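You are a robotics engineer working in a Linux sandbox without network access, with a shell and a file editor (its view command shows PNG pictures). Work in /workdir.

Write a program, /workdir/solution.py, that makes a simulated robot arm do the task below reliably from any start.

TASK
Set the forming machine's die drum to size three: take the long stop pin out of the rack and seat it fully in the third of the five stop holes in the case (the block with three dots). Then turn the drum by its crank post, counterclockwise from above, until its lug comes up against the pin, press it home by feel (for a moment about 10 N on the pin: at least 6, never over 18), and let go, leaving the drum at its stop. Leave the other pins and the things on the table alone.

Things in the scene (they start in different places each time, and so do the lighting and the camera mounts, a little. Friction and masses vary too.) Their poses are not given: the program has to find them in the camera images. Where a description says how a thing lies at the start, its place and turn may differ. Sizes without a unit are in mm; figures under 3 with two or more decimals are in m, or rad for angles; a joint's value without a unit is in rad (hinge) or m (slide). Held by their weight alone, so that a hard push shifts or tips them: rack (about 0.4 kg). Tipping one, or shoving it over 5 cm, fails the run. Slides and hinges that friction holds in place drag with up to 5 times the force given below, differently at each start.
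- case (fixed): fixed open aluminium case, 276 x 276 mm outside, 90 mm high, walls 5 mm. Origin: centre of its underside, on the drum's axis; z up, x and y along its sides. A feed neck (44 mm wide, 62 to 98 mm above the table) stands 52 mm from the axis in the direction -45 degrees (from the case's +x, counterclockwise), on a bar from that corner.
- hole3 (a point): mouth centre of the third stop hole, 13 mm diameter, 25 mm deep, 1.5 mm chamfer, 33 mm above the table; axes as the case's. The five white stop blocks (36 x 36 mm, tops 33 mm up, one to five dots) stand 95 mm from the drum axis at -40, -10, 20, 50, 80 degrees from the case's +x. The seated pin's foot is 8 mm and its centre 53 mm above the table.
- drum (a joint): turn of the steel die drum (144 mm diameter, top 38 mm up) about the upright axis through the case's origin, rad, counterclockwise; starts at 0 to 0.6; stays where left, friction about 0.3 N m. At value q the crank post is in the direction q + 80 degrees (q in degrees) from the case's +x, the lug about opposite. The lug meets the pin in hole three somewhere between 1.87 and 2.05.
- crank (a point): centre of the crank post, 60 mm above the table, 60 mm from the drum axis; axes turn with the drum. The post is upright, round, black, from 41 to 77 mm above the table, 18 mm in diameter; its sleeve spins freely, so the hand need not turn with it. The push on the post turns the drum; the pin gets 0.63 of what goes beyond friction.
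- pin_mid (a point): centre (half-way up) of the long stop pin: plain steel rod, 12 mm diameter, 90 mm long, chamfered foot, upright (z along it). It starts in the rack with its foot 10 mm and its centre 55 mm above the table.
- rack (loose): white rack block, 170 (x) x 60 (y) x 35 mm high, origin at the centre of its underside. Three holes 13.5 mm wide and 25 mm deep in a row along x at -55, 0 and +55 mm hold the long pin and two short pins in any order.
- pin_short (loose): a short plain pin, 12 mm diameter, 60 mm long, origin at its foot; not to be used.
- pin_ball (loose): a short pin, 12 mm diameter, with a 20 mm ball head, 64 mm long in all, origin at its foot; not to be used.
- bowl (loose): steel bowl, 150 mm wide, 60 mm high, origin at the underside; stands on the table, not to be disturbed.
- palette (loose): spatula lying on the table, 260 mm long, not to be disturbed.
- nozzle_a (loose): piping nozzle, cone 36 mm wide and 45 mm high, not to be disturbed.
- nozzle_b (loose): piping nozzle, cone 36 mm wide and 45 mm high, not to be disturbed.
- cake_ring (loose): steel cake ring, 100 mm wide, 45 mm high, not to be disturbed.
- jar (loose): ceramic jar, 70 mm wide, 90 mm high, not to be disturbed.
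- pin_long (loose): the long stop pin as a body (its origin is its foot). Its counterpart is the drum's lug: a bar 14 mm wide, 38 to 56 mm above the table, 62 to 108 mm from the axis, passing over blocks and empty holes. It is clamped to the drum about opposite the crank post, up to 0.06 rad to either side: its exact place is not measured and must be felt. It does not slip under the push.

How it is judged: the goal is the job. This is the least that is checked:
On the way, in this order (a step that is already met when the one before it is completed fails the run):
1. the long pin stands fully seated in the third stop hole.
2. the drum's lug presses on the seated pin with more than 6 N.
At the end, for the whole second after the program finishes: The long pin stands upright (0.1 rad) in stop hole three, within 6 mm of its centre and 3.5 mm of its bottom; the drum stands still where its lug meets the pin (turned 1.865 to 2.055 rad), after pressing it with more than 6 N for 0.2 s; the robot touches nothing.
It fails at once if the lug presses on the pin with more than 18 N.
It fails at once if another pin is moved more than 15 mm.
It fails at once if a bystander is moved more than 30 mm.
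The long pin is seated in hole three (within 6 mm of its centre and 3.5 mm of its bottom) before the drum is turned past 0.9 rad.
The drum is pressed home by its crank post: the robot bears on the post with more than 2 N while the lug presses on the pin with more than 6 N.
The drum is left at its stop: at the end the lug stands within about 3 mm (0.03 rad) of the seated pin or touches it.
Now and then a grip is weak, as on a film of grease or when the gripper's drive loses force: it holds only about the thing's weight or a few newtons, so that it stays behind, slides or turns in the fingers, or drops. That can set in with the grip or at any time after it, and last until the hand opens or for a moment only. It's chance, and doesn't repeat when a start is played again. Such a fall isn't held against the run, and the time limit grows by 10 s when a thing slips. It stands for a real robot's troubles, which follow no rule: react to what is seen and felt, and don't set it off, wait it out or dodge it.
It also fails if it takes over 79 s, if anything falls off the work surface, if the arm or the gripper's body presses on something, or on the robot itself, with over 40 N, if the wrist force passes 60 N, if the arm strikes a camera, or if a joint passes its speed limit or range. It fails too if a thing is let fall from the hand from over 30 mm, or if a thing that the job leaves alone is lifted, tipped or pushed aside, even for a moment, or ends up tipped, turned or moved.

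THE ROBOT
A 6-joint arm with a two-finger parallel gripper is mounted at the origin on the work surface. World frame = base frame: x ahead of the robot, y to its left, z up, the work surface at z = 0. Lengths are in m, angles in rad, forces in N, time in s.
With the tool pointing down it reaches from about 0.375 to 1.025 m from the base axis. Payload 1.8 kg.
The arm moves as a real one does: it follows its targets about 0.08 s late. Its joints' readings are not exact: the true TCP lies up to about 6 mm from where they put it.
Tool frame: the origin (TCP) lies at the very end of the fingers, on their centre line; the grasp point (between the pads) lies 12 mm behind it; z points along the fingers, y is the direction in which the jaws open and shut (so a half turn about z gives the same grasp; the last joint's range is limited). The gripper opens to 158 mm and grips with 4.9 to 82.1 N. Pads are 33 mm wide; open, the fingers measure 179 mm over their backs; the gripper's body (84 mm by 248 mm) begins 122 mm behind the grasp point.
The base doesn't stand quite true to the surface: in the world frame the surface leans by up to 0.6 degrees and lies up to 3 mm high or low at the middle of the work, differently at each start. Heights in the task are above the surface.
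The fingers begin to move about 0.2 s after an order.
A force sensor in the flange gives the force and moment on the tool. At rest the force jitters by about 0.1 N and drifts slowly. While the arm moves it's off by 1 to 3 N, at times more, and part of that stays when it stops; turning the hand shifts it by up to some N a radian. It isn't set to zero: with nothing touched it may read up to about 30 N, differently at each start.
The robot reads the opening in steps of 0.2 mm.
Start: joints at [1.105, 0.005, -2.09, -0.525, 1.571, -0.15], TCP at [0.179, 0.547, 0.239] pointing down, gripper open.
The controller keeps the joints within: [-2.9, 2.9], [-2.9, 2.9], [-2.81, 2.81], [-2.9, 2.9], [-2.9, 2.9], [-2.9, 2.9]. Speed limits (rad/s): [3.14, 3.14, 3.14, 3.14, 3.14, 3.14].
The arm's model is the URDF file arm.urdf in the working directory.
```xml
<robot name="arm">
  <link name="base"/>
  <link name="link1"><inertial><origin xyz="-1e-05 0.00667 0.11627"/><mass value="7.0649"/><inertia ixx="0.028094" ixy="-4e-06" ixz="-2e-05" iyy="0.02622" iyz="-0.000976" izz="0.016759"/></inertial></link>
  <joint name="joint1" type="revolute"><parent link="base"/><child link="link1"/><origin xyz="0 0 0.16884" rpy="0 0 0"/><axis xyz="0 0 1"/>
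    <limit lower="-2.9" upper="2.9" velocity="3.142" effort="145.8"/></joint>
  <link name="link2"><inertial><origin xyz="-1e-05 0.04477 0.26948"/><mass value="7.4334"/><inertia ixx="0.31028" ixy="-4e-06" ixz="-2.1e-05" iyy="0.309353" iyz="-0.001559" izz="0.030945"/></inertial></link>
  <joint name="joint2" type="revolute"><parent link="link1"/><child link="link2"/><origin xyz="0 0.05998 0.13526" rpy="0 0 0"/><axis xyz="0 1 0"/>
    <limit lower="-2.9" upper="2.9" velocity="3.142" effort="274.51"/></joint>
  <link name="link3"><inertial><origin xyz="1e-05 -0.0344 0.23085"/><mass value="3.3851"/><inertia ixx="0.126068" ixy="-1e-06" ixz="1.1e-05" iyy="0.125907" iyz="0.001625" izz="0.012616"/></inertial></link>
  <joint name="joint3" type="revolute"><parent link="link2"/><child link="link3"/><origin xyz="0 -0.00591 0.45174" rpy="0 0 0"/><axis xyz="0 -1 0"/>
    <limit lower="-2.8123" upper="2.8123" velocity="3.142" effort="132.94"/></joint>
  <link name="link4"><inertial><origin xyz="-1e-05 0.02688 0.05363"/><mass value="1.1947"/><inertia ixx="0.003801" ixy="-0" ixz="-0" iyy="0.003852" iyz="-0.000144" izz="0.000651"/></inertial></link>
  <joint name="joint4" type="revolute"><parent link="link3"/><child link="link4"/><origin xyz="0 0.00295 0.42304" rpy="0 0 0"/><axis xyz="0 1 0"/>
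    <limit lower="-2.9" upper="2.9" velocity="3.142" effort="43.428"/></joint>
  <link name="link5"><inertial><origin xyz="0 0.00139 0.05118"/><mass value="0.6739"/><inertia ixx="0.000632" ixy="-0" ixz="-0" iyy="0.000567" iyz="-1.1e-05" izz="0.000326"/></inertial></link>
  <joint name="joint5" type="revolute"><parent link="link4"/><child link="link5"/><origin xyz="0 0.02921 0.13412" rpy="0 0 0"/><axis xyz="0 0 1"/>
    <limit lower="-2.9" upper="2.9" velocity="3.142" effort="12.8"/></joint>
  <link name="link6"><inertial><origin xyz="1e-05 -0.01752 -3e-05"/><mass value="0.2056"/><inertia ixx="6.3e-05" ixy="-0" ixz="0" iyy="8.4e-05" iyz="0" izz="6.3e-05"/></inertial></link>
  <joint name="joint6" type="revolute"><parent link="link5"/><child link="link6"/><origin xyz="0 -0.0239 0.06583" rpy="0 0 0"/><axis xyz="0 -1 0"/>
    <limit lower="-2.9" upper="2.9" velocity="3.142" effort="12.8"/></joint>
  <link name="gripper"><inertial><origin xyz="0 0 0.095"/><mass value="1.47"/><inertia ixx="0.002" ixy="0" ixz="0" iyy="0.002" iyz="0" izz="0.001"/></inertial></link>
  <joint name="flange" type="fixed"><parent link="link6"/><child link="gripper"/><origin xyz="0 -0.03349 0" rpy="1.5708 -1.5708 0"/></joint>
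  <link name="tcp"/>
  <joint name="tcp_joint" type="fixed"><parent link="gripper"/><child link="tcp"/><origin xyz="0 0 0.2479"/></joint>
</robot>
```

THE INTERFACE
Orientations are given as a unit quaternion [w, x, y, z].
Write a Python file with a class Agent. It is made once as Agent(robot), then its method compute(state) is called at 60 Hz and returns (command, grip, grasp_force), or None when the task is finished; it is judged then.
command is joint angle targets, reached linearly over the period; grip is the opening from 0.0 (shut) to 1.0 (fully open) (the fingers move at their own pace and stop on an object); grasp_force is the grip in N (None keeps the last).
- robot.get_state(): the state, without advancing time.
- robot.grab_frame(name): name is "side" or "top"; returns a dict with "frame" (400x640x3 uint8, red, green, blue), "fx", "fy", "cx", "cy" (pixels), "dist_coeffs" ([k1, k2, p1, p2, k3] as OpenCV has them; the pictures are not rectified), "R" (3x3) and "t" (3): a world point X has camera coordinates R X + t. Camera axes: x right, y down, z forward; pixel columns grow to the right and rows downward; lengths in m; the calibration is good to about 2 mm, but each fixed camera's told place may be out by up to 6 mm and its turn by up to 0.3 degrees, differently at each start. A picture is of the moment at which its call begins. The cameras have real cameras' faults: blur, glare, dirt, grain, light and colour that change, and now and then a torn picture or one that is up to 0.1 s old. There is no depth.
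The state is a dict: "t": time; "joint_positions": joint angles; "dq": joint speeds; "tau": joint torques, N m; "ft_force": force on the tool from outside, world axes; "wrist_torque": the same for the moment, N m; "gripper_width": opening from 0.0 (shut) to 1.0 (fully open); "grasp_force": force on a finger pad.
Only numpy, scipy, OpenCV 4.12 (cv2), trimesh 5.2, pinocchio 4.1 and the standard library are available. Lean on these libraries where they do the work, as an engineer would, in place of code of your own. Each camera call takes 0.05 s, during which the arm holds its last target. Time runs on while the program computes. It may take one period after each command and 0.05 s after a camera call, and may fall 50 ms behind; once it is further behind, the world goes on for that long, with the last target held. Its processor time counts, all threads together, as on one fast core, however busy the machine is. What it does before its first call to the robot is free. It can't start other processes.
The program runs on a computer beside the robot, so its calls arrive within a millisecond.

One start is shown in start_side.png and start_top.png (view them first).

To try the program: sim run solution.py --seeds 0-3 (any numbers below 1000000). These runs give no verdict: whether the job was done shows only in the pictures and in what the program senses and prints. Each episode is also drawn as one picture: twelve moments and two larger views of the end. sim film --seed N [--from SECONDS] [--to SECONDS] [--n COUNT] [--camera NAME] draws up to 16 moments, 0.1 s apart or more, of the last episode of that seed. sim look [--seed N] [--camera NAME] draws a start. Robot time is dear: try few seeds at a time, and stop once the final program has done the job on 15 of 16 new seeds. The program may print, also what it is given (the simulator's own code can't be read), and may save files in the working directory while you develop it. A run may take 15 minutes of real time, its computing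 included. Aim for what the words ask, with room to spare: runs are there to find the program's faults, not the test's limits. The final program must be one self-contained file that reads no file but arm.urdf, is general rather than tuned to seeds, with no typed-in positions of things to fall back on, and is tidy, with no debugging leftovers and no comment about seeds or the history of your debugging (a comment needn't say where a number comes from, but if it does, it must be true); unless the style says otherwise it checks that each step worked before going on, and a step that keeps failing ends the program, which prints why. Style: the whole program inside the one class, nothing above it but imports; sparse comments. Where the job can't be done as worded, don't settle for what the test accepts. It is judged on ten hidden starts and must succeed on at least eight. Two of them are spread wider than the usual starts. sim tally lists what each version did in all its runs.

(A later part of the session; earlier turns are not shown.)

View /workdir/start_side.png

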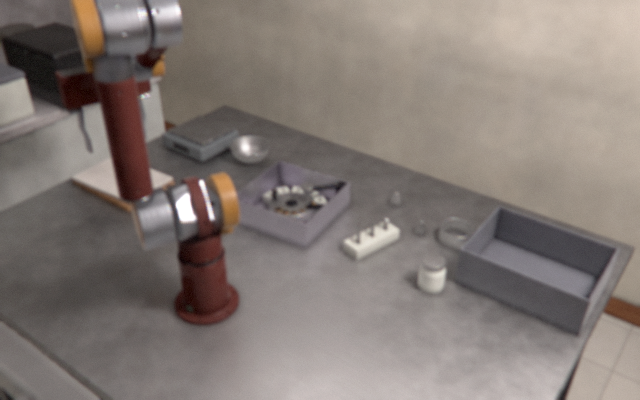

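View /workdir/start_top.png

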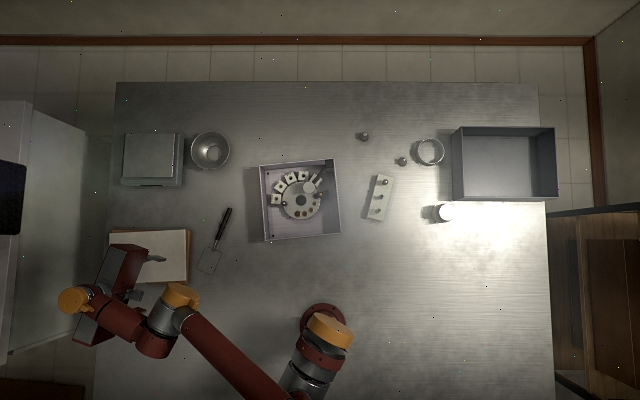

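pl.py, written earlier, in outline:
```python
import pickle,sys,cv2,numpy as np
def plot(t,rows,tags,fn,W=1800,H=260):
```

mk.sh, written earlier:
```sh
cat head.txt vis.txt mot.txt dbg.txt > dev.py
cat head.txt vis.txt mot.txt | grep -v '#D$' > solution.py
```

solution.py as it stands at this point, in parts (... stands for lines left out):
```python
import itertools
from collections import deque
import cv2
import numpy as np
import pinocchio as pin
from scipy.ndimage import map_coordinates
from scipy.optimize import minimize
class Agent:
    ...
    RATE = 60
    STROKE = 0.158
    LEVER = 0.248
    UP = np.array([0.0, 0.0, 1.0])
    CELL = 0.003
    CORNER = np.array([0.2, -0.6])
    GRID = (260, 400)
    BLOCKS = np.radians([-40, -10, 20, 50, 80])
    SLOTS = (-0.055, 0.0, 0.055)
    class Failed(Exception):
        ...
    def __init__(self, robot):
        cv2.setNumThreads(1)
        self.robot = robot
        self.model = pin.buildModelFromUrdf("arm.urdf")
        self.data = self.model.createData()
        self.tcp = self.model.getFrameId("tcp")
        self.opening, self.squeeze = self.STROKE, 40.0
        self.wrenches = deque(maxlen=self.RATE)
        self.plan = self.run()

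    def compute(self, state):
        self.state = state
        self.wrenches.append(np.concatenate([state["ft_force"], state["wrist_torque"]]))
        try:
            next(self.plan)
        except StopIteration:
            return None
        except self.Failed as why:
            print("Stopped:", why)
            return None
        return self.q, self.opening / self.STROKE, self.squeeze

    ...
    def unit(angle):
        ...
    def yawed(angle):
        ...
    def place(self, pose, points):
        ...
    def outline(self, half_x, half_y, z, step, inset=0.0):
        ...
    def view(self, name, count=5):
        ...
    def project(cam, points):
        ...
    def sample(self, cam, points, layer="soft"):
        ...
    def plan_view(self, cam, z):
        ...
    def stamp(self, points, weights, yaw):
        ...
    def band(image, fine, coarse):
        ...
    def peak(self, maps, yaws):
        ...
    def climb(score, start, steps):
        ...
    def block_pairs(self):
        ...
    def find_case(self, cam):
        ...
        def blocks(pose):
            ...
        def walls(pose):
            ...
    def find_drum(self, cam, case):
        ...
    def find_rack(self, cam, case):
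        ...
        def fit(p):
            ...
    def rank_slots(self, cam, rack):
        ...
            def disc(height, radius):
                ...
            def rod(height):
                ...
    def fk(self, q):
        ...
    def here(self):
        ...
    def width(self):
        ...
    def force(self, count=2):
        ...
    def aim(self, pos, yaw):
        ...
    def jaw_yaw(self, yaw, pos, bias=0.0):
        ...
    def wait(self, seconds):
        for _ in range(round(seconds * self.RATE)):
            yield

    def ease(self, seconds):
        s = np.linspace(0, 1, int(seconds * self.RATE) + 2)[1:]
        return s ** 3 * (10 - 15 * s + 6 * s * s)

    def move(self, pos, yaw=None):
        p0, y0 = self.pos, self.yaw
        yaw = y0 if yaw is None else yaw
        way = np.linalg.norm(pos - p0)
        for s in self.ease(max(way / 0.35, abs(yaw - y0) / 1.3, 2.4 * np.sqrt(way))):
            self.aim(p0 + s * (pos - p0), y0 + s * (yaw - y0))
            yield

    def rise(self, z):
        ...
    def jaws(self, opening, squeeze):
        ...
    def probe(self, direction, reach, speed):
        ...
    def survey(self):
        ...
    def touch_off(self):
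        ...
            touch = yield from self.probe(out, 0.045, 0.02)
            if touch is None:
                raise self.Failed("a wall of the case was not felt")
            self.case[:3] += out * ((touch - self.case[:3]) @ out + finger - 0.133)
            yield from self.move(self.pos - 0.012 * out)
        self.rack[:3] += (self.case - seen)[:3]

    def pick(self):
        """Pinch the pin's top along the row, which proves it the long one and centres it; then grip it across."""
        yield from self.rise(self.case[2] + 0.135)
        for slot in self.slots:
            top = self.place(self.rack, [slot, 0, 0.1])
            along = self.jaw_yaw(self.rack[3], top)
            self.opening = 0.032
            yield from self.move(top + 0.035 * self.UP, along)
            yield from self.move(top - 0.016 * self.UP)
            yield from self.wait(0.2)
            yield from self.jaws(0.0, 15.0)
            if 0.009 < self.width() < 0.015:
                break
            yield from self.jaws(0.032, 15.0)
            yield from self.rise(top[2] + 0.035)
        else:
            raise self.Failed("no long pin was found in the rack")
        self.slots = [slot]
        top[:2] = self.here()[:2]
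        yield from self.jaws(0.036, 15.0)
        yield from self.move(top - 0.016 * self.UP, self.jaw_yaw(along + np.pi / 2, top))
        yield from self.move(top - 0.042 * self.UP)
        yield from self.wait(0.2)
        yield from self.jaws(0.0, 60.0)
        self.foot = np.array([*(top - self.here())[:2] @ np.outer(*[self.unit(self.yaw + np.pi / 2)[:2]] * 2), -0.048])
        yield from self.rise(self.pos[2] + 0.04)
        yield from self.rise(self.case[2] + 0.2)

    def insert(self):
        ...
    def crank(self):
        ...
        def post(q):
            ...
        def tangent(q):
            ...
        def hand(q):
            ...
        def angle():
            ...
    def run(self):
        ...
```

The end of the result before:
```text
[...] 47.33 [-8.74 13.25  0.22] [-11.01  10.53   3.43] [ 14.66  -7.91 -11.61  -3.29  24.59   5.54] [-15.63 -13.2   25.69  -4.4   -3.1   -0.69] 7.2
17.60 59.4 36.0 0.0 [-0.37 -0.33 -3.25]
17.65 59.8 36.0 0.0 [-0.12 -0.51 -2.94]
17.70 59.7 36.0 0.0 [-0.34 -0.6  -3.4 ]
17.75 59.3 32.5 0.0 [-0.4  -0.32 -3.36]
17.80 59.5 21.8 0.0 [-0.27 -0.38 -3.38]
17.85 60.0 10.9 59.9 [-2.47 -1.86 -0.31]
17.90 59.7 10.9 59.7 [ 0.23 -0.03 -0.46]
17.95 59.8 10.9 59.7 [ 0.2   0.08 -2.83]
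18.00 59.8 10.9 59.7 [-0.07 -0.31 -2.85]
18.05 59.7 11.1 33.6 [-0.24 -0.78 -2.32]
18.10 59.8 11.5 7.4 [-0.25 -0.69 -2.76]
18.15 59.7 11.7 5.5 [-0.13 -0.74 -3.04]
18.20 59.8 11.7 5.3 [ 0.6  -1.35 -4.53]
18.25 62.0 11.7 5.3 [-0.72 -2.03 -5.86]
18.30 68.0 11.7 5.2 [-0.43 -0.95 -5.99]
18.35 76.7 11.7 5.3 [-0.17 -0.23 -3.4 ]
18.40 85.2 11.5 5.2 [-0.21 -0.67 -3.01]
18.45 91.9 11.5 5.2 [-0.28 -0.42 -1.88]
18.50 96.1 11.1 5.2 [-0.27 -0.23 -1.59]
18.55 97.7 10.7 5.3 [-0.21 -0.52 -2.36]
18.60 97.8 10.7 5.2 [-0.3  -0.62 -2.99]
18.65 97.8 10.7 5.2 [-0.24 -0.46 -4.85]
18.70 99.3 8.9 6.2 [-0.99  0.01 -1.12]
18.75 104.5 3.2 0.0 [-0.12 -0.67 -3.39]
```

```bash
cd /workdir; python - <<'E'
s=open('mot.txt').read()
s=s[:s.index('    def pick(self)')]
s=s.replace('abs(yaw - y0) / 1.3','abs(yaw - y0) / 1.15')
s=s.replace('''    def move(self, pos, yaw=None):
        p0, y0''','''    def move(self, pos, yaw=None, least=0.0):
        p0, y0''').replace('2.4 * np.sqrt(way))','2.4 * np.sqrt(way), least)')
s+='''    def holding(self):
        return 0.009 < self.width() < 0.015

    def pinch(self, top, yaw):
        """Close lightly on a pin's top 16 mm. Only the long pin reaches that high, and it ends up centred."""
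        self.opening = 0.032
        yield from self.rise(max(self.pos[2], self.case[2] + 0.13))
        yield from self.move(np.array([*top[:2], self.case[2] + 0.13]), yaw)
        yield from self.move(top - 0.016 * self.UP)
        yield from self.wait(0.15)
        zero = self.force(8) #D
        yield from self.jaws(0.0, 12.0)
        self.note("pinch", self.width() * 1e3, self.force(8) - zero, (self.here() - top) * 1e3) #D
        held, at = self.holding(), self.here()
        yield from self.jaws(0.034, 12.0)
        return np.array([*at[:2], top[2]]) if held else None

    def lift(self, top, yaw):
        """Grip the pin whose top is at top and draw it up; False if it stays behind."""
        yield from self.move(top - 0.016 * self.UP, yaw)
        yield from self.move(top - 0.042 * self.UP)
        yield from self.wait(0.15)
        yield from self.jaws(0.0, self.GRIP)
        self.note("grip", self.width() * 1e3, (self.here() - top) * 1e3, self.state["grasp_force"]) #D
        gripped, low = self.here(), self.pos
        along = self.unit(yaw + np.pi / 2)
        self.foot = ((top - gripped) @ along) * along + (top[2] - 0.09 - gripped[2]) * self.UP
        high = np.array([*low[:2], self.case[2] + 0.175])
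        for s in self.ease(1.0):
            if not self.holding() or self.state["grasp_force"] < self.GRIP / 2:
                break
            self.aim(low + s * (high - low), yaw)
            yield
        else:
            return True
        self.note("WEAK lift", (self.here() - top) * 1e3, self.width() * 1e3, self.state["grasp_force"]) #D
        if self.holding():
            yield from self.descend(gripped[2], 0.04)
        yield from self.jaws(0.034, self.GRIP)
        return False

    def descend(self, floor, speed, slow_below=-1.0):
        """Lower the pin, giving way sideways, until it bears on something (True) or the TCP is at floor."""
        yield from self.wait(0.2)
        zero, pressed = self.force(10), 0
        while self.pos[2] > floor and self.holding():
            f = self.force(3) - zero
            side = f[:2] * max(0.0, 1 - 1.0 / (np.linalg.norm(f[:2]) + 1e-9))
            down = (0.015 if self.pos[2] < slow_below else speed) * np.clip(1 - f[2] / 12, -0.3, 1)
            self.aim(self.pos + np.array([*np.clip(0.001 * side, -0.006, 0.006), -down]) / self.RATE, self.yaw)
            pressed = pressed + 1 if f[2] > 7 else 0
            if pressed > 12:
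                return True
            yield
        return False

    def hole(self):
        return self.place(self.case, 0.095 * self.unit(self.BLOCKS[2]) + 0.033 * self.UP)

    def insert(self):
        hole = self.hole()
        yaw = self.jaw_yaw(self.case[3] + np.pi / 2, hole)
        target = hole - self.yawed(yaw - self.yaw) @ self.foot
        yield from self.move(np.array([*target[:2], self.pos[2]]), yaw)
        if not self.holding():
            return
        yield from self.move(target + 0.04 * self.UP)
        self.tag = "in" #D
        yield from self.descend(target[2] - 0.034, 0.035, target[2] + 0.01)
        self.note("in", (self.here() - target) * 1e3, (self.pos - target) * 1e3, self.width() * 1e3, self.state["grasp_force"]) #D
        yield from self.jaws(0.03, self.GRIP)

    def seated(self):
        """Feel the pin's top over hole three with the shut fingers."""
        hole = self.hole()
        yield from self.rise(hole[2] + 0.1)
        yield from self.jaws(0.0, self.GRIP)
        yield from self.move(hole + 0.078 * self.UP)
        touch = yield from self.probe(-self.UP, 0.02, 0.012)
        self.note("top", None if touch is None else (touch - hole) * 1e3) #D
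        yield from self.rise(hole[2] + 0.085)
        return touch is not None and abs(touch[2] - hole[2] - 0.065) < 0.002

    def set_pin(self):
        for slot in self.slots:
            top = self.place(self.rack, [slot, 0, 0.1])
            top = yield from self.pinch(top, self.jaw_yaw(self.rack[3], top))
            if top is not None:
                break
        else:
            raise self.Failed("no long pin was found in the rack")
        yaw = self.jaw_yaw(self.yaw + np.pi / 2, top)
        for _ in range(4):
            if (yield from self.lift(top, yaw)):
                break
        else:
            raise self.Failed("the pin keeps slipping from the fingers")
        self.tag = "insert" #D
        yield from self.insert()
        if not (yield from self.seated()):
            raise self.Failed("the pin is not seated")

    def crank(self):
        """Push the post round with one pad, the jaws loosely about it, so that nothing binds radially."""
        gap = 0.036
        slack = gap / 2 - 0.009

        def post(q):
            return self.place(self.case, 0.06 * self.unit(q + np.radians(80)) + 0.052 * self.UP)

        def tangent(q):
            return self.case[3] + q + np.radians(170)

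        def felt_angle():
            offset = self.here() - slack * self.unit(self.yaw - turn) - self.case[:3]
            return (np.arctan2(offset[1], offset[0]) - self.case[3] - np.radians(80) + 2) % (2 * np.pi) - 2

        def push(count):
            return -np.mean(list(self.wrenches)[-count:], axis=0)[:3] @ self.unit(tangent(felt_angle()))

        turn = self.jaw_yaw(tangent(1.0), self.case) - tangent(1.0)
        self.opening, self.squeeze = gap, 80.0
        yield from self.move(post(self.drum) + 0.066 * self.UP, tangent(self.drum) + turn)
        yield from self.move(post(self.drum) + 0.036 * self.UP)
        if (yield from self.probe(-self.UP, 0.036, 0.03)) is not None:
            raise self.Failed("the fingers did not pass the crank post")
        yield from self.wait(0.2)
        self.tag = "turn" #D
        zero = self.force(10)
        q, speed, give, drag = self.drum - slack / 0.06, 0.0, 0.0, []
        targets = deque([self.q] * 5, maxlen=5)
        while True:
            angle = felt_angle()
            f = self.force(3) - zero
            load = -f @ self.unit(tangent(angle))
            if 1.5 < angle < 1.76:
                drag.append(load)
            elif drag and load > np.median(drag) + 3:
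                break
            if load > 38:
                raise self.Failed("the drum is blocked at %.2f rad" % angle)
            if angle > 2.13:
                raise self.Failed("the drum went past the stop without meeting the pin")
            speed = min(speed + 0.6 / self.RATE, 0.2 if q < self.drum + 0.08 else 0.5, 0.1 + 1.5 * max(0.0, 1.68 - q))
            q += speed / self.RATE
            give = np.clip(give + 0.0003 * f[2] / self.RATE, -0.005, 0.005)
            self.aim(post(q) + slack * self.unit(tangent(q)) + give * self.UP, tangent(q) + turn)
            # The arm yields about 1 mm per newton; integrating the joint error keeps the pad on the circle.
            self.trim[:5] += 2.5 / self.RATE * (targets[0] - self.state["joint_positions"])[:5]
            targets.append(self.q)
            yield
        self.tag = "press" #D
        drag, forward, start = np.median(drag), self.unit(tangent(angle)), self.pos
        if angle < 1.8:
            raise self.Failed("the drum is blocked at %.2f rad" % angle)

        def on_pin(count):
            return 0.63 * ((zero - self.force(count)) @ forward - drag)

        while on_pin(2) < 9.8:
            if (self.pos - start) @ forward > 0.035:
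                raise self.Failed("the stop gives way")
            self.aim(self.pos + forward * min(0.008, 0.002 + 0.0015 * (10 - on_pin(2))) / self.RATE, self.yaw)
            yield
        self.tag = "hold" #D
        yield from self.wait(0.35)
        pressed = on_pin(18)
        self.note("press", angle, felt_angle(), drag, pressed, self.state["grasp_force"] * 2, self.force(10) - zero, give * 1e3) #D
        self.tag = "leave" #D
        self.opening = 0.05
        self.aim(self.pos, self.yaw)
        trim, start, clear = self.trim.copy(), self.pos, post(angle) + slack * forward
        for s in self.ease(0.9):
            self.trim = trim * (1 - s)
            self.aim(start + s * (clear - start), self.yaw)
            yield
        yield from self.rise(self.case[2] + 0.16)
        if not 6 < pressed < 18:
            raise self.Failed("the press on the pin was %.1f N" % pressed)
        print("Drum home at %.2f rad, pressed with %.1f N on the pin over a drag of %.1f N." % (angle, pressed, drag))

    def run(self):
        self.q = np.array(self.state["joint_positions"])
        start = self.fk(self.q)
        self.pos, self.yaw = start.translation.copy(), np.arctan2(start.rotation[1, 1], start.rotation[0, 1])
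        self.home = self.pos, self.yaw
        yield from self.survey()
        self.tag = "touch" #D
        yield from self.touch_off()
        self.tag = "pick" #D
        yield from self.set_pin()
        self.tag = "crank" #D
        yield from self.crank()
        self.note("done") #D
        yield from self.audit() #D
'''
open('mot.txt','w').write(s)
h=open('head.txt').read()
h=h.replace("return self.q, self","return self.q + self.trim, self").replace("        self.wrenches = deque","        self.trim = np.zeros(6)\n        self.wrenches = deque").replace("    LEVER","    GRIP = 25.0\n    LEVER")
open('head.txt','w').write(h)
E
cat >> dbg.txt <<'E'
_f = Agent.find_rack
def _fr(s, cam, case):
    r = _f(s, cam, case)
    if not hasattr(s, 'seen'): s.seen = (case.copy(), r[0].copy())
    return r
Agent.find_rack = _fr
def _audit(s):
    yield from s.move(*s.home); yield from s.wait(.2)
    cam = s.view('top'); case, rack = s.seen
    q, sc = s.find_drum(cam, case + [0, 0, 0, 1.6]); r, _ = s.find_rack(cam, case)
    s.note('audit drum', q + 1.6, sc, 'rack moved', (r - rack) * [1e3, 1e3, 0, 57.3])
    L = s.log; g = np.array([l['grasp_force'] for l in L]); w = np.array([l['gripper_width'] for l in L]) * 158; o = np.array([l['op'] for l in L])
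    m = (o == 0) & (w > 9) & (w < 12.1) & (g < 9)
    print('weak t', np.round([l['t'] for l in L], 1)[m][::12], g[m][::12])
Agent.audit = _audit
E
sh mk.sh; sim run dev.py --seeds 0-3
```

```text
seed 0: ran (45.91 s, 1.59 s of it while the program computed)
  peaks (forces smoothed over 0.04 s; joint_speed as a share of its limit): {'wrist_N': 33.16, 'joint_speed': 0.74}
  printed:
    11.1 offset [-1.37  0.48  6.93]
    14.2 pinch 11.321 [-0.06  0.08  1.3 ] [  0.53  -0.34 -15.46]
    17.2 grip 11.118 [ -0.78   0.25 -43.6 ] 24.973
    23.8 in [  0.8    0.64 -23.77] [ -1.57   0.61 -25.95] 11.321 24.971
    27.7 top [ 0.95  0.07 65.03]
    40.4 press 1.953 1.967 19.628 9.941 32.433 [ 8.48 34.39 -6.54] -0.003
    Drum home at 1.95 rad, pressed with 9.9 N on the pin over a drag of 19.6 N.
    42.1 done
    44.0 audit drum 1.94 0.10020578 rack moved [-1.01  0.97  0.   -0.02]
    weak t [2.2] [0.]
    log 6 max j6 2.11
seed 1: ran (48.51 s, 1.56 s of it while the program computed)
  peaks (forces smoothed over 0.04 s; joint_speed as a share of its limit): {'wrist_N': 29.66, 'joint_speed': 0.71}
  printed:
    11.5 offset [10.99 -4.51  6.36]
    15.0 pinch 11.321 [-0.08  0.05  0.41] [ -0.05   0.09 -16.5 ]
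    18.0 grip 11.321 [ -0.21  -0.45 -41.77] 24.783
    25.1 in [  0.91   0.43 -25.94] [ -1.43  -0.33 -27.89] 11.321 24.831
    29.1 top [ 1.    0.49 64.33]
    43.1 press 2.003 2.015 14.59 9.942 27.522 [-14.54  26.72  13.32] 2.342
    Drum home at 2.00 rad, pressed with 9.9 N on the pin over a drag of 14.6 N.
    44.8 done
    46.6 audit drum 1.985 0.41236869 rack moved [-4.3   2.72  0.   -2.79]
    weak t [2.2] [0.]
    log 7 max j6 1.88
seed 2: ran (28.93 s, 1.13 s of it while the program computed)
  peaks (forces smoothed over 0.04 s; joint_speed as a share of its limit): {'wrist_N': 15.06, 'joint_speed': 0.68}
  printed:
    11.6 offset [-0.73  1.34 -4.69]
    15.0 pinch 11.321 [ 0.9  -0.55 -0.5 ] [  0.07  -0.06 -16.42]
    18.1 grip 11.321 [ -0.74  -0.09 -42.52] 24.879
    23.2 in [ 3.31 -0.17  2.77] [-0.17 -0.02 -0.58] 11.321 24.861
    27.2 top None
    Stopped: the pin is not seated
    log 4 max j6 1.39
seed 3: ran (48.81 s, 1.52 s of it while the program computed)
  peaks (forces smoothed over 0.04 s; joint_speed as a share of its limit): {'wrist_N': 33.4, 'joint_speed': 0.68}
  printed:
    12.1 offset [2.38 4.58 1.07]
    15.4 pinch 11.321 [-0.22  0.13  2.34] [  0.42  -0.62 -15.39]
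    18.4 grip 11.118 [ -0.02  -0.23 -42.43] 24.971
    25.1 in [  1.24   0.15 -21.74] [ -1.33  -0.05 -24.16] 11.118 24.982
    29.0 top [ 1.    0.15 65.29]
    43.0 press 2.012 2.023 17.623 9.959 29.924 [-18.34  28.03  14.98] 1.081
    Drum home at 2.01 rad, pressed with 10.0 N on the pin over a drag of 17.6 N.
    44.7 done
    46.9 audit drum 1.98 0.662732 rack moved [-3.35  3.1   0.   -0.81]
    weak t [2.2] [0.]
    log 5 max j6 1.71
seed 0 drawn, picture: /workdir/pics/film_44_0.png
seed 1 drawn, picture: /workdir/pics/film_44_1.png
seed 2 drawn, picture: /workdir/pics/film_44_2.png
seed 3 drawn, picture: /workdir/pics/film_44_3.png
4 run
```

```bash
cd /workdir; python pl.py 4 13 29; cp pics/p.png pics/p0.png; python pl.py 7 29 45; python - <<'E'
from pl import *
np.set_printoptions(precision=2,suppress=True,linewidth=200)
for k,a,b,stp in((7,14.6,15.5,2),(7,17.6,18.8,2),(4,22.2,23.3,2)):
  D=load(k)
  i0=np.searchsorted(D['t'],a)
  for i in range(i0,np.searchsorted(D['t'],b),stp):
    print('%.2f'%D['t'][i],(D['here'][i]-D['pos'][i0])*1e3,(D['pos'][i]-D['pos'][i0])*1e3,D['f'][i]-D['f'][i0],'%.1f %.1f'%(D['grasp_force'][i],D['gripper_width'][i]*158))
E
```

View /workdir/pics/p.png

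View /workdir/pics/film_44_2.png

```text
14.61 [ 0.5  -0.26 -0.08] [0. 0. 0.] [0. 0. 0.] 0.0 31.9
14.64 [ 0.33 -0.04 -0.25] [0. 0. 0.] [0.02 0.06 0.23] 0.0 31.9
14.68 [ 0.21 -0.02 -0.29] [0. 0. 0.] [ 0.09 -0.01 -0.18] 0.0 31.9
14.71 [ 0.09 -0.11 -0.34] [0. 0. 0.] [ 0.08 -0.12  0.09] 0.0 30.9
14.74 [ 0.02 -0.06 -0.42] [0. 0. 0.] [ 0.08 -0.14  0.51] 0.0 25.5
14.78 [-0.09  0.04 -0.5 ] [0. 0. 0.] [ 0.1  -0.06 -0.24] 0.0 17.8
14.81 [-0.02  0.13 -0.49] [0. 0. 0.] [ 0.03  0.07 -0.08] 11.9 11.3
14.84 [-0.02  0.08 -0.49] [0. 0. 0.] [-0.02  0.08  0.19] 12.0 11.3
14.88 [-0.07  0.01 -0.52] [0. 0. 0.] [-0.07  0.01  0.1 ] 12.0 11.3
14.91 [-0.09  0.02 -0.52] [0. 0. 0.] [-0.02 -0.05  0.14] 12.0 11.3
14.94 [-0.07  0.1  -0.52] [0. 0. 0.] [0.01 0.05 0.11] 12.0 11.3
14.97 [-0.06  0.11 -0.5 ] [0. 0. 0.] [-0.03  0.08  0.34] 12.0 11.3
15.01 [-0.08  0.07 -0.53] [0. 0. 0.] [ 0.01 -0.06  0.2 ] 12.0 11.3
15.04 [-0.08  0.07 -0.52] [0. 0. 0.] [ 0.   -0.01  0.24] 12.0 11.3
15.07 [-0.08  0.07 -0.51] [0. 0. 0.] [-0.02  0.    0.17] 12.0 11.3
15.11 [-0.07  0.1  -0.52] [0. 0. 0.] [ 0.04 -0.01  0.02] 12.0 11.3
15.14 [-0.09  0.08 -0.52] [0. 0. 0.] [-0.01  0.06  0.33] 12.0 11.3
15.18 [-0.09  0.09 -0.53] [0. 0. 0.] [0.06 0.01 0.39] 12.0 11.3
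15.21 [-0.08  0.05 -0.51] [0. 0. 0.] [ 0.05 -0.07  0.15] 0.0 12.5
15.24 [-0.09  0.06 -0.53] [0. 0. 0.] [-0.   -0.06  0.21] 0.0 17.8
15.28 [-0.12  0.1  -0.55] [0. 0. 0.] [ 0.03 -0.06  0.02] 0.0 25.3
15.31 [-0.14  0.08 -0.55] [0. 0. 0.] [ 0.08 -0.02  0.04] 0.0 29.7
15.34 [-0.15  0.1  -0.57] [0. 0. 0.] [ 0.   -0.05 -0.18] 0.0 31.7
15.38 [-0.16  0.1  -0.57] [0. 0. 0.] [-0.02 -0.03  0.06] 0.0 33.0
15.41 [-0.13  0.11 -0.55] [0. 0. 0.] [ 0.07 -0.    0.04] 0.0 33.6
15.44 [-0.15  0.11 -0.55] [0. 0. 0.] [ 0.14 -0.02  0.49] 0.0 33.8
15.47 [-0.15  0.1  -0.57] [0. 0. 0.] [ 0.12 -0.09  0.06] 0.0 34.0
17.61 [-0.44 -0.09 -0.02] [0. 0. 0.] [0. 0. 0.] 0.0 34.0
17.64 [-0.29  0.01  0.1 ] [0. 0. 0.] [ 0.07  0.05 -0.04] 0.0 34.0
17.68 [ 0.1  -0.07  0.38] [0. 0. 0.] [0.28 0.03 0.7 ] 0.0 34.0
17.71 [ 0.19 -0.28  0.52] [0. 0. 0.] [ 0.31 -0.09  0.57] 0.0 34.0
17.74 [-0.04 -0.31  0.38] [0. 0. 0.] [ 0.14 -0.15  0.5 ] 0.0 30.5
17.77 [-0.27 -0.11  0.12] [0. 0. 0.] [ 0.09 -0.08  0.21] 0.0 23.9
17.81 [-0.39 -0.22  0.06] [0. 0. 0.] [ 0.05 -0.65  0.71] 0.3 15.4
17.84 [-0.3  -0.83  0.38] [0. 0. 0.] [-0.59 -0.38 -0.61] 24.9 11.3
17.88 [-0.07 -0.43  0.34] [0. 0. 0.] [ 0.74 -0.02  1.11] 24.8 11.3
17.91 [-0.43 -0.13  0.03] [0. 0. 0.] [-0.33 -0.14  0.95] 24.8 11.3
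17.94 [-0.37 -0.03  0.09] [0. 0. 0.] [-0.05  0.46 -0.61] 24.8 11.3
17.98 [-0.23 -0.54  0.29] [0. 0. 0.] [ 0.19 -0.49  0.08] 24.8 11.3
18.01 [-0.21 -0.45  0.23] [0.   0.   0.01] [ 0.37 -0.03 -0.28] 24.8 11.3
18.04 [-0.49 -0.32  0.06] [0.   0.   0.13] [-0.13 -0.24 -0.52] 24.8 11.3
18.07 [-0.38 -0.17  0.09] [0.   0.   0.57] [-0.11  0.01  0.13] 24.8 11.3
18.11 [-0.2  -0.21  0.21] [0.   0.   1.48] [ 0.37  0.13 -0.17] 24.8 11.3
18.14 [-0.31 -0.41  0.19] [0.   0.   2.98] [ 0.11 -0.16 -0.59] 24.8 11.3
18.18 [-0.42 -0.33  0.11] [0.   0.   5.14] [ 0.13 -0.05 -0.37] 24.8 11.3
18.21 [-0.59 -0.16  0.07] [0.   0.   8.01] [ 0.73 -0.46 -0.27] 24.8 11.3
18.24 [-1.44  0.33  0.39] [ 0.    0.   11.61] [ 2.73 -1.1  -2.28] 24.8 11.3
18.27 [-2.7   0.95  1.5 ] [ 0.    0.   15.92] [ 1.2  -0.13 -2.72] 24.8 11.3
18.31 [-3.58  1.48  3.82] [ 0.   0.  20.9] [ 1.04 -0.42 -3.47] 24.8 11.3
18.34 [-3.71  1.75  7.5 ] [ 0.    0.   26.48] [ 0.78  0.03 -2.29] 24.8 11.3
18.38 [-3.48  1.41 12.37] [ 0.   0.  32.6] [ 0.12  0.09 -1.29] 24.8 11.3
18.41 [-3.1   0.99 17.93] [ 0.    0.   39.14] [ 0.23 -0.21 -1.38] 24.8 11.3
18.44 [-2.7   0.86 23.93] [ 0.    0.   46.02] [ 0.37 -0.24 -0.11] 24.8 11.3
18.48 [-2.52  0.93 30.25] [ 0.    0.   53.11] [ 0.29 -0.04 -0.13] 24.8 11.3
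18.51 [-2.44  0.98 36.93] [ 0.   0.  60.3] [ 0.18  0.11 -0.82] 24.8 11.3
18.54 [-2.38  0.86 43.94] [ 0.    0.   67.45] [0.13 0.01 0.16] 24.8 11.3
18.57 [-2.27  0.69 51.16] [ 0.    0.   74.45] [ 0.1  -0.06 -0.88] 24.8 11.3
18.61 [-2.05  0.61 58.56] [ 0.    0.   81.18] [ 0.12 -0.17 -0.32] 24.8 11.3
18.64 [-1.77  0.62 65.91] [ 0.    0.   87.52] [0.21 0.07 0.49] 24.8 11.3
18.68 [-1.56  0.5  73.09] [ 0.    0.   93.38] [ 0.21  0.04 -0.22] 24.8 11.3
18.71 [-1.38  0.33 79.99] [ 0.    0.   98.67] [ 0.24 -0.07  0.04] 24.8 11.3
18.74 [-1.22  0.2  86.44] [  0.     0.   103.32] [ 0.14 -0.11  0.86] 24.8 11.3
18.77 [-1.04  0.15 92.42] [  0.     0.   107.28] [ 0.19 -0.01  0.83] 24.8 11.3
22.20 [0.09 0.03 2.95] [0. 0. 0.] [0. 0. 0.] 24.9 11.3
22.23 [ 0.05 -0.03  1.81] [ 0.    0.   -1.13] [-0.04 -0.04 -0.47] 24.9 11.3
22.27 [ 0.05 -0.16  0.72] [ 0.    0.   -1.95] [-0.07 -0.12 -0.36] 24.9 11.3
22.30 [ 0.08 -0.15 -0.35] [ 0.    0.   -2.43] [-0.05 -0.05 -0.27] 24.9 11.3
22.33 [ 0.01 -0.11 -1.42] [ 0.    0.   -2.92] [ 0.07 -0.04 -0.35] 24.9 11.3
22.37 [-0.22 -0.13 -2.36] [ 0.    0.   -3.42] [-0.06  0.01 -0.76] 24.9 11.3
22.40 [-0.35 -0.16 -3.03] [ 0.    0.   -3.92] [-0.2  -0.15 -0.55] 24.9 11.3
22.43 [-0.29 -0.1  -3.47] [ 0.    0.   -4.42] [-0.14 -0.03 -0.62] 24.9 11.3
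22.47 [-0.04 -0.09 -3.72] [ 0.    0.   -4.92] [ 0.01  0.05 -0.88] 24.9 11.3
22.50 [ 0.18 -0.11 -4.01] [ 0.    0.   -5.42] [ 0.05  0.02 -0.59] 24.9 11.3
22.53 [ 0.31 -0.15 -4.36] [ 0.    0.   -5.92] [-0.02 -0.   -0.57] 24.9 11.3
22.57 [ 0.34 -0.15 -4.8 ] [ 0.    0.   -6.42] [ 0.07 -0.03 -0.61] 24.9 11.3
22.60 [ 0.27 -0.13 -5.35] [ 0.    0.   -6.92] [ 0.03 -0.02 -0.74] 24.9 11.3
22.63 [ 0.19 -0.1  -5.9 ] [ 0.    0.   -7.41] [-0.1   0.02 -0.36] 24.9 11.3
22.67 [ 0.14 -0.1  -6.44] [ 0.    0.   -7.91] [-0.07  0.   -0.67] 24.9 11.3
22.70 [ 0.08 -0.13 -6.98] [ 0.   0.  -8.4] [-0.05 -0.06 -0.05] 24.9 11.3
22.73 [ 0.07 -0.14 -7.48] [ 0.    0.   -8.89] [-0.06 -0.06 -0.09] 24.9 11.3
22.77 [ 0.08 -0.11 -8.  ] [ 0.    0.   -9.37] [-0.01 -0.07 -0.25] 24.9 11.3
22.80 [ 0.1  -0.1  -8.45] [ 0.    0.   -9.86] [-0.03  0.03 -0.23] 24.9 11.3
22.83 [ 0.24 -0.1  -8.83] [  0.     0.   -10.31] [-1.18 -0.05  3.08] 24.9 11.3
22.87 [ 0.79 -0.13 -8.76] [  0.    0.  -10.7] [-0.23 -0.14  1.78] 24.9 11.3
22.90 [ 1.33 -0.12 -8.8 ] [  0.     0.   -11.06] [-0.94 -0.06  4.67] 24.9 11.3
22.93 [ 1.72 -0.15 -8.83] [  0.     0.   -11.35] [-0.91 -0.05  5.08] 24.9 11.3
22.97 [ 2.13 -0.18 -8.84] [ -0.    -0.   -11.59] [-1.39 -0.17  6.74] 24.9 11.3
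23.00 [ 2.43 -0.15 -8.87] [ -0.02  -0.   -11.77] [-1.57 -0.16  8.27] 24.9 11.3
23.03 [ 2.71 -0.17 -8.87] [ -0.04  -0.   -11.9 ] [-1.69 -0.19  8.85] 24.9 11.3
23.07 [ 2.95 -0.18 -8.88] [ -0.07  -0.01 -12.  ] [-1.77 -0.22  9.22] 24.9 11.3
23.10 [ 3.12 -0.2  -8.89] [ -0.09  -0.01 -12.09] [-1.83 -0.2   9.68] 24.9 11.3
23.13 [ 3.2  -0.18 -8.89] [ -0.12  -0.01 -12.16] [-1.82 -0.25 10.11] 24.9 11.3
23.17 [ 3.27 -0.19 -8.9 ] [ -0.15  -0.02 -12.22] [-1.86 -0.24 10.17] 24.9 11.3
23.20 [ 3.33 -0.19 -8.9 ] [ -0.17  -0.02 -12.24] [-2.01 -0.22 10.58] 24.9 11.3
23.23 [ 3.35 -0.2  -8.92] [ -0.17  -0.02 -12.24] [-2.12 -0.21 10.68] 24.9 11.3
23.27 [ 3.36 -0.19 -8.9 ] [ -0.17  -0.02 -12.24] [-2.15 -0.27 10.59] 24.9 11.3
```

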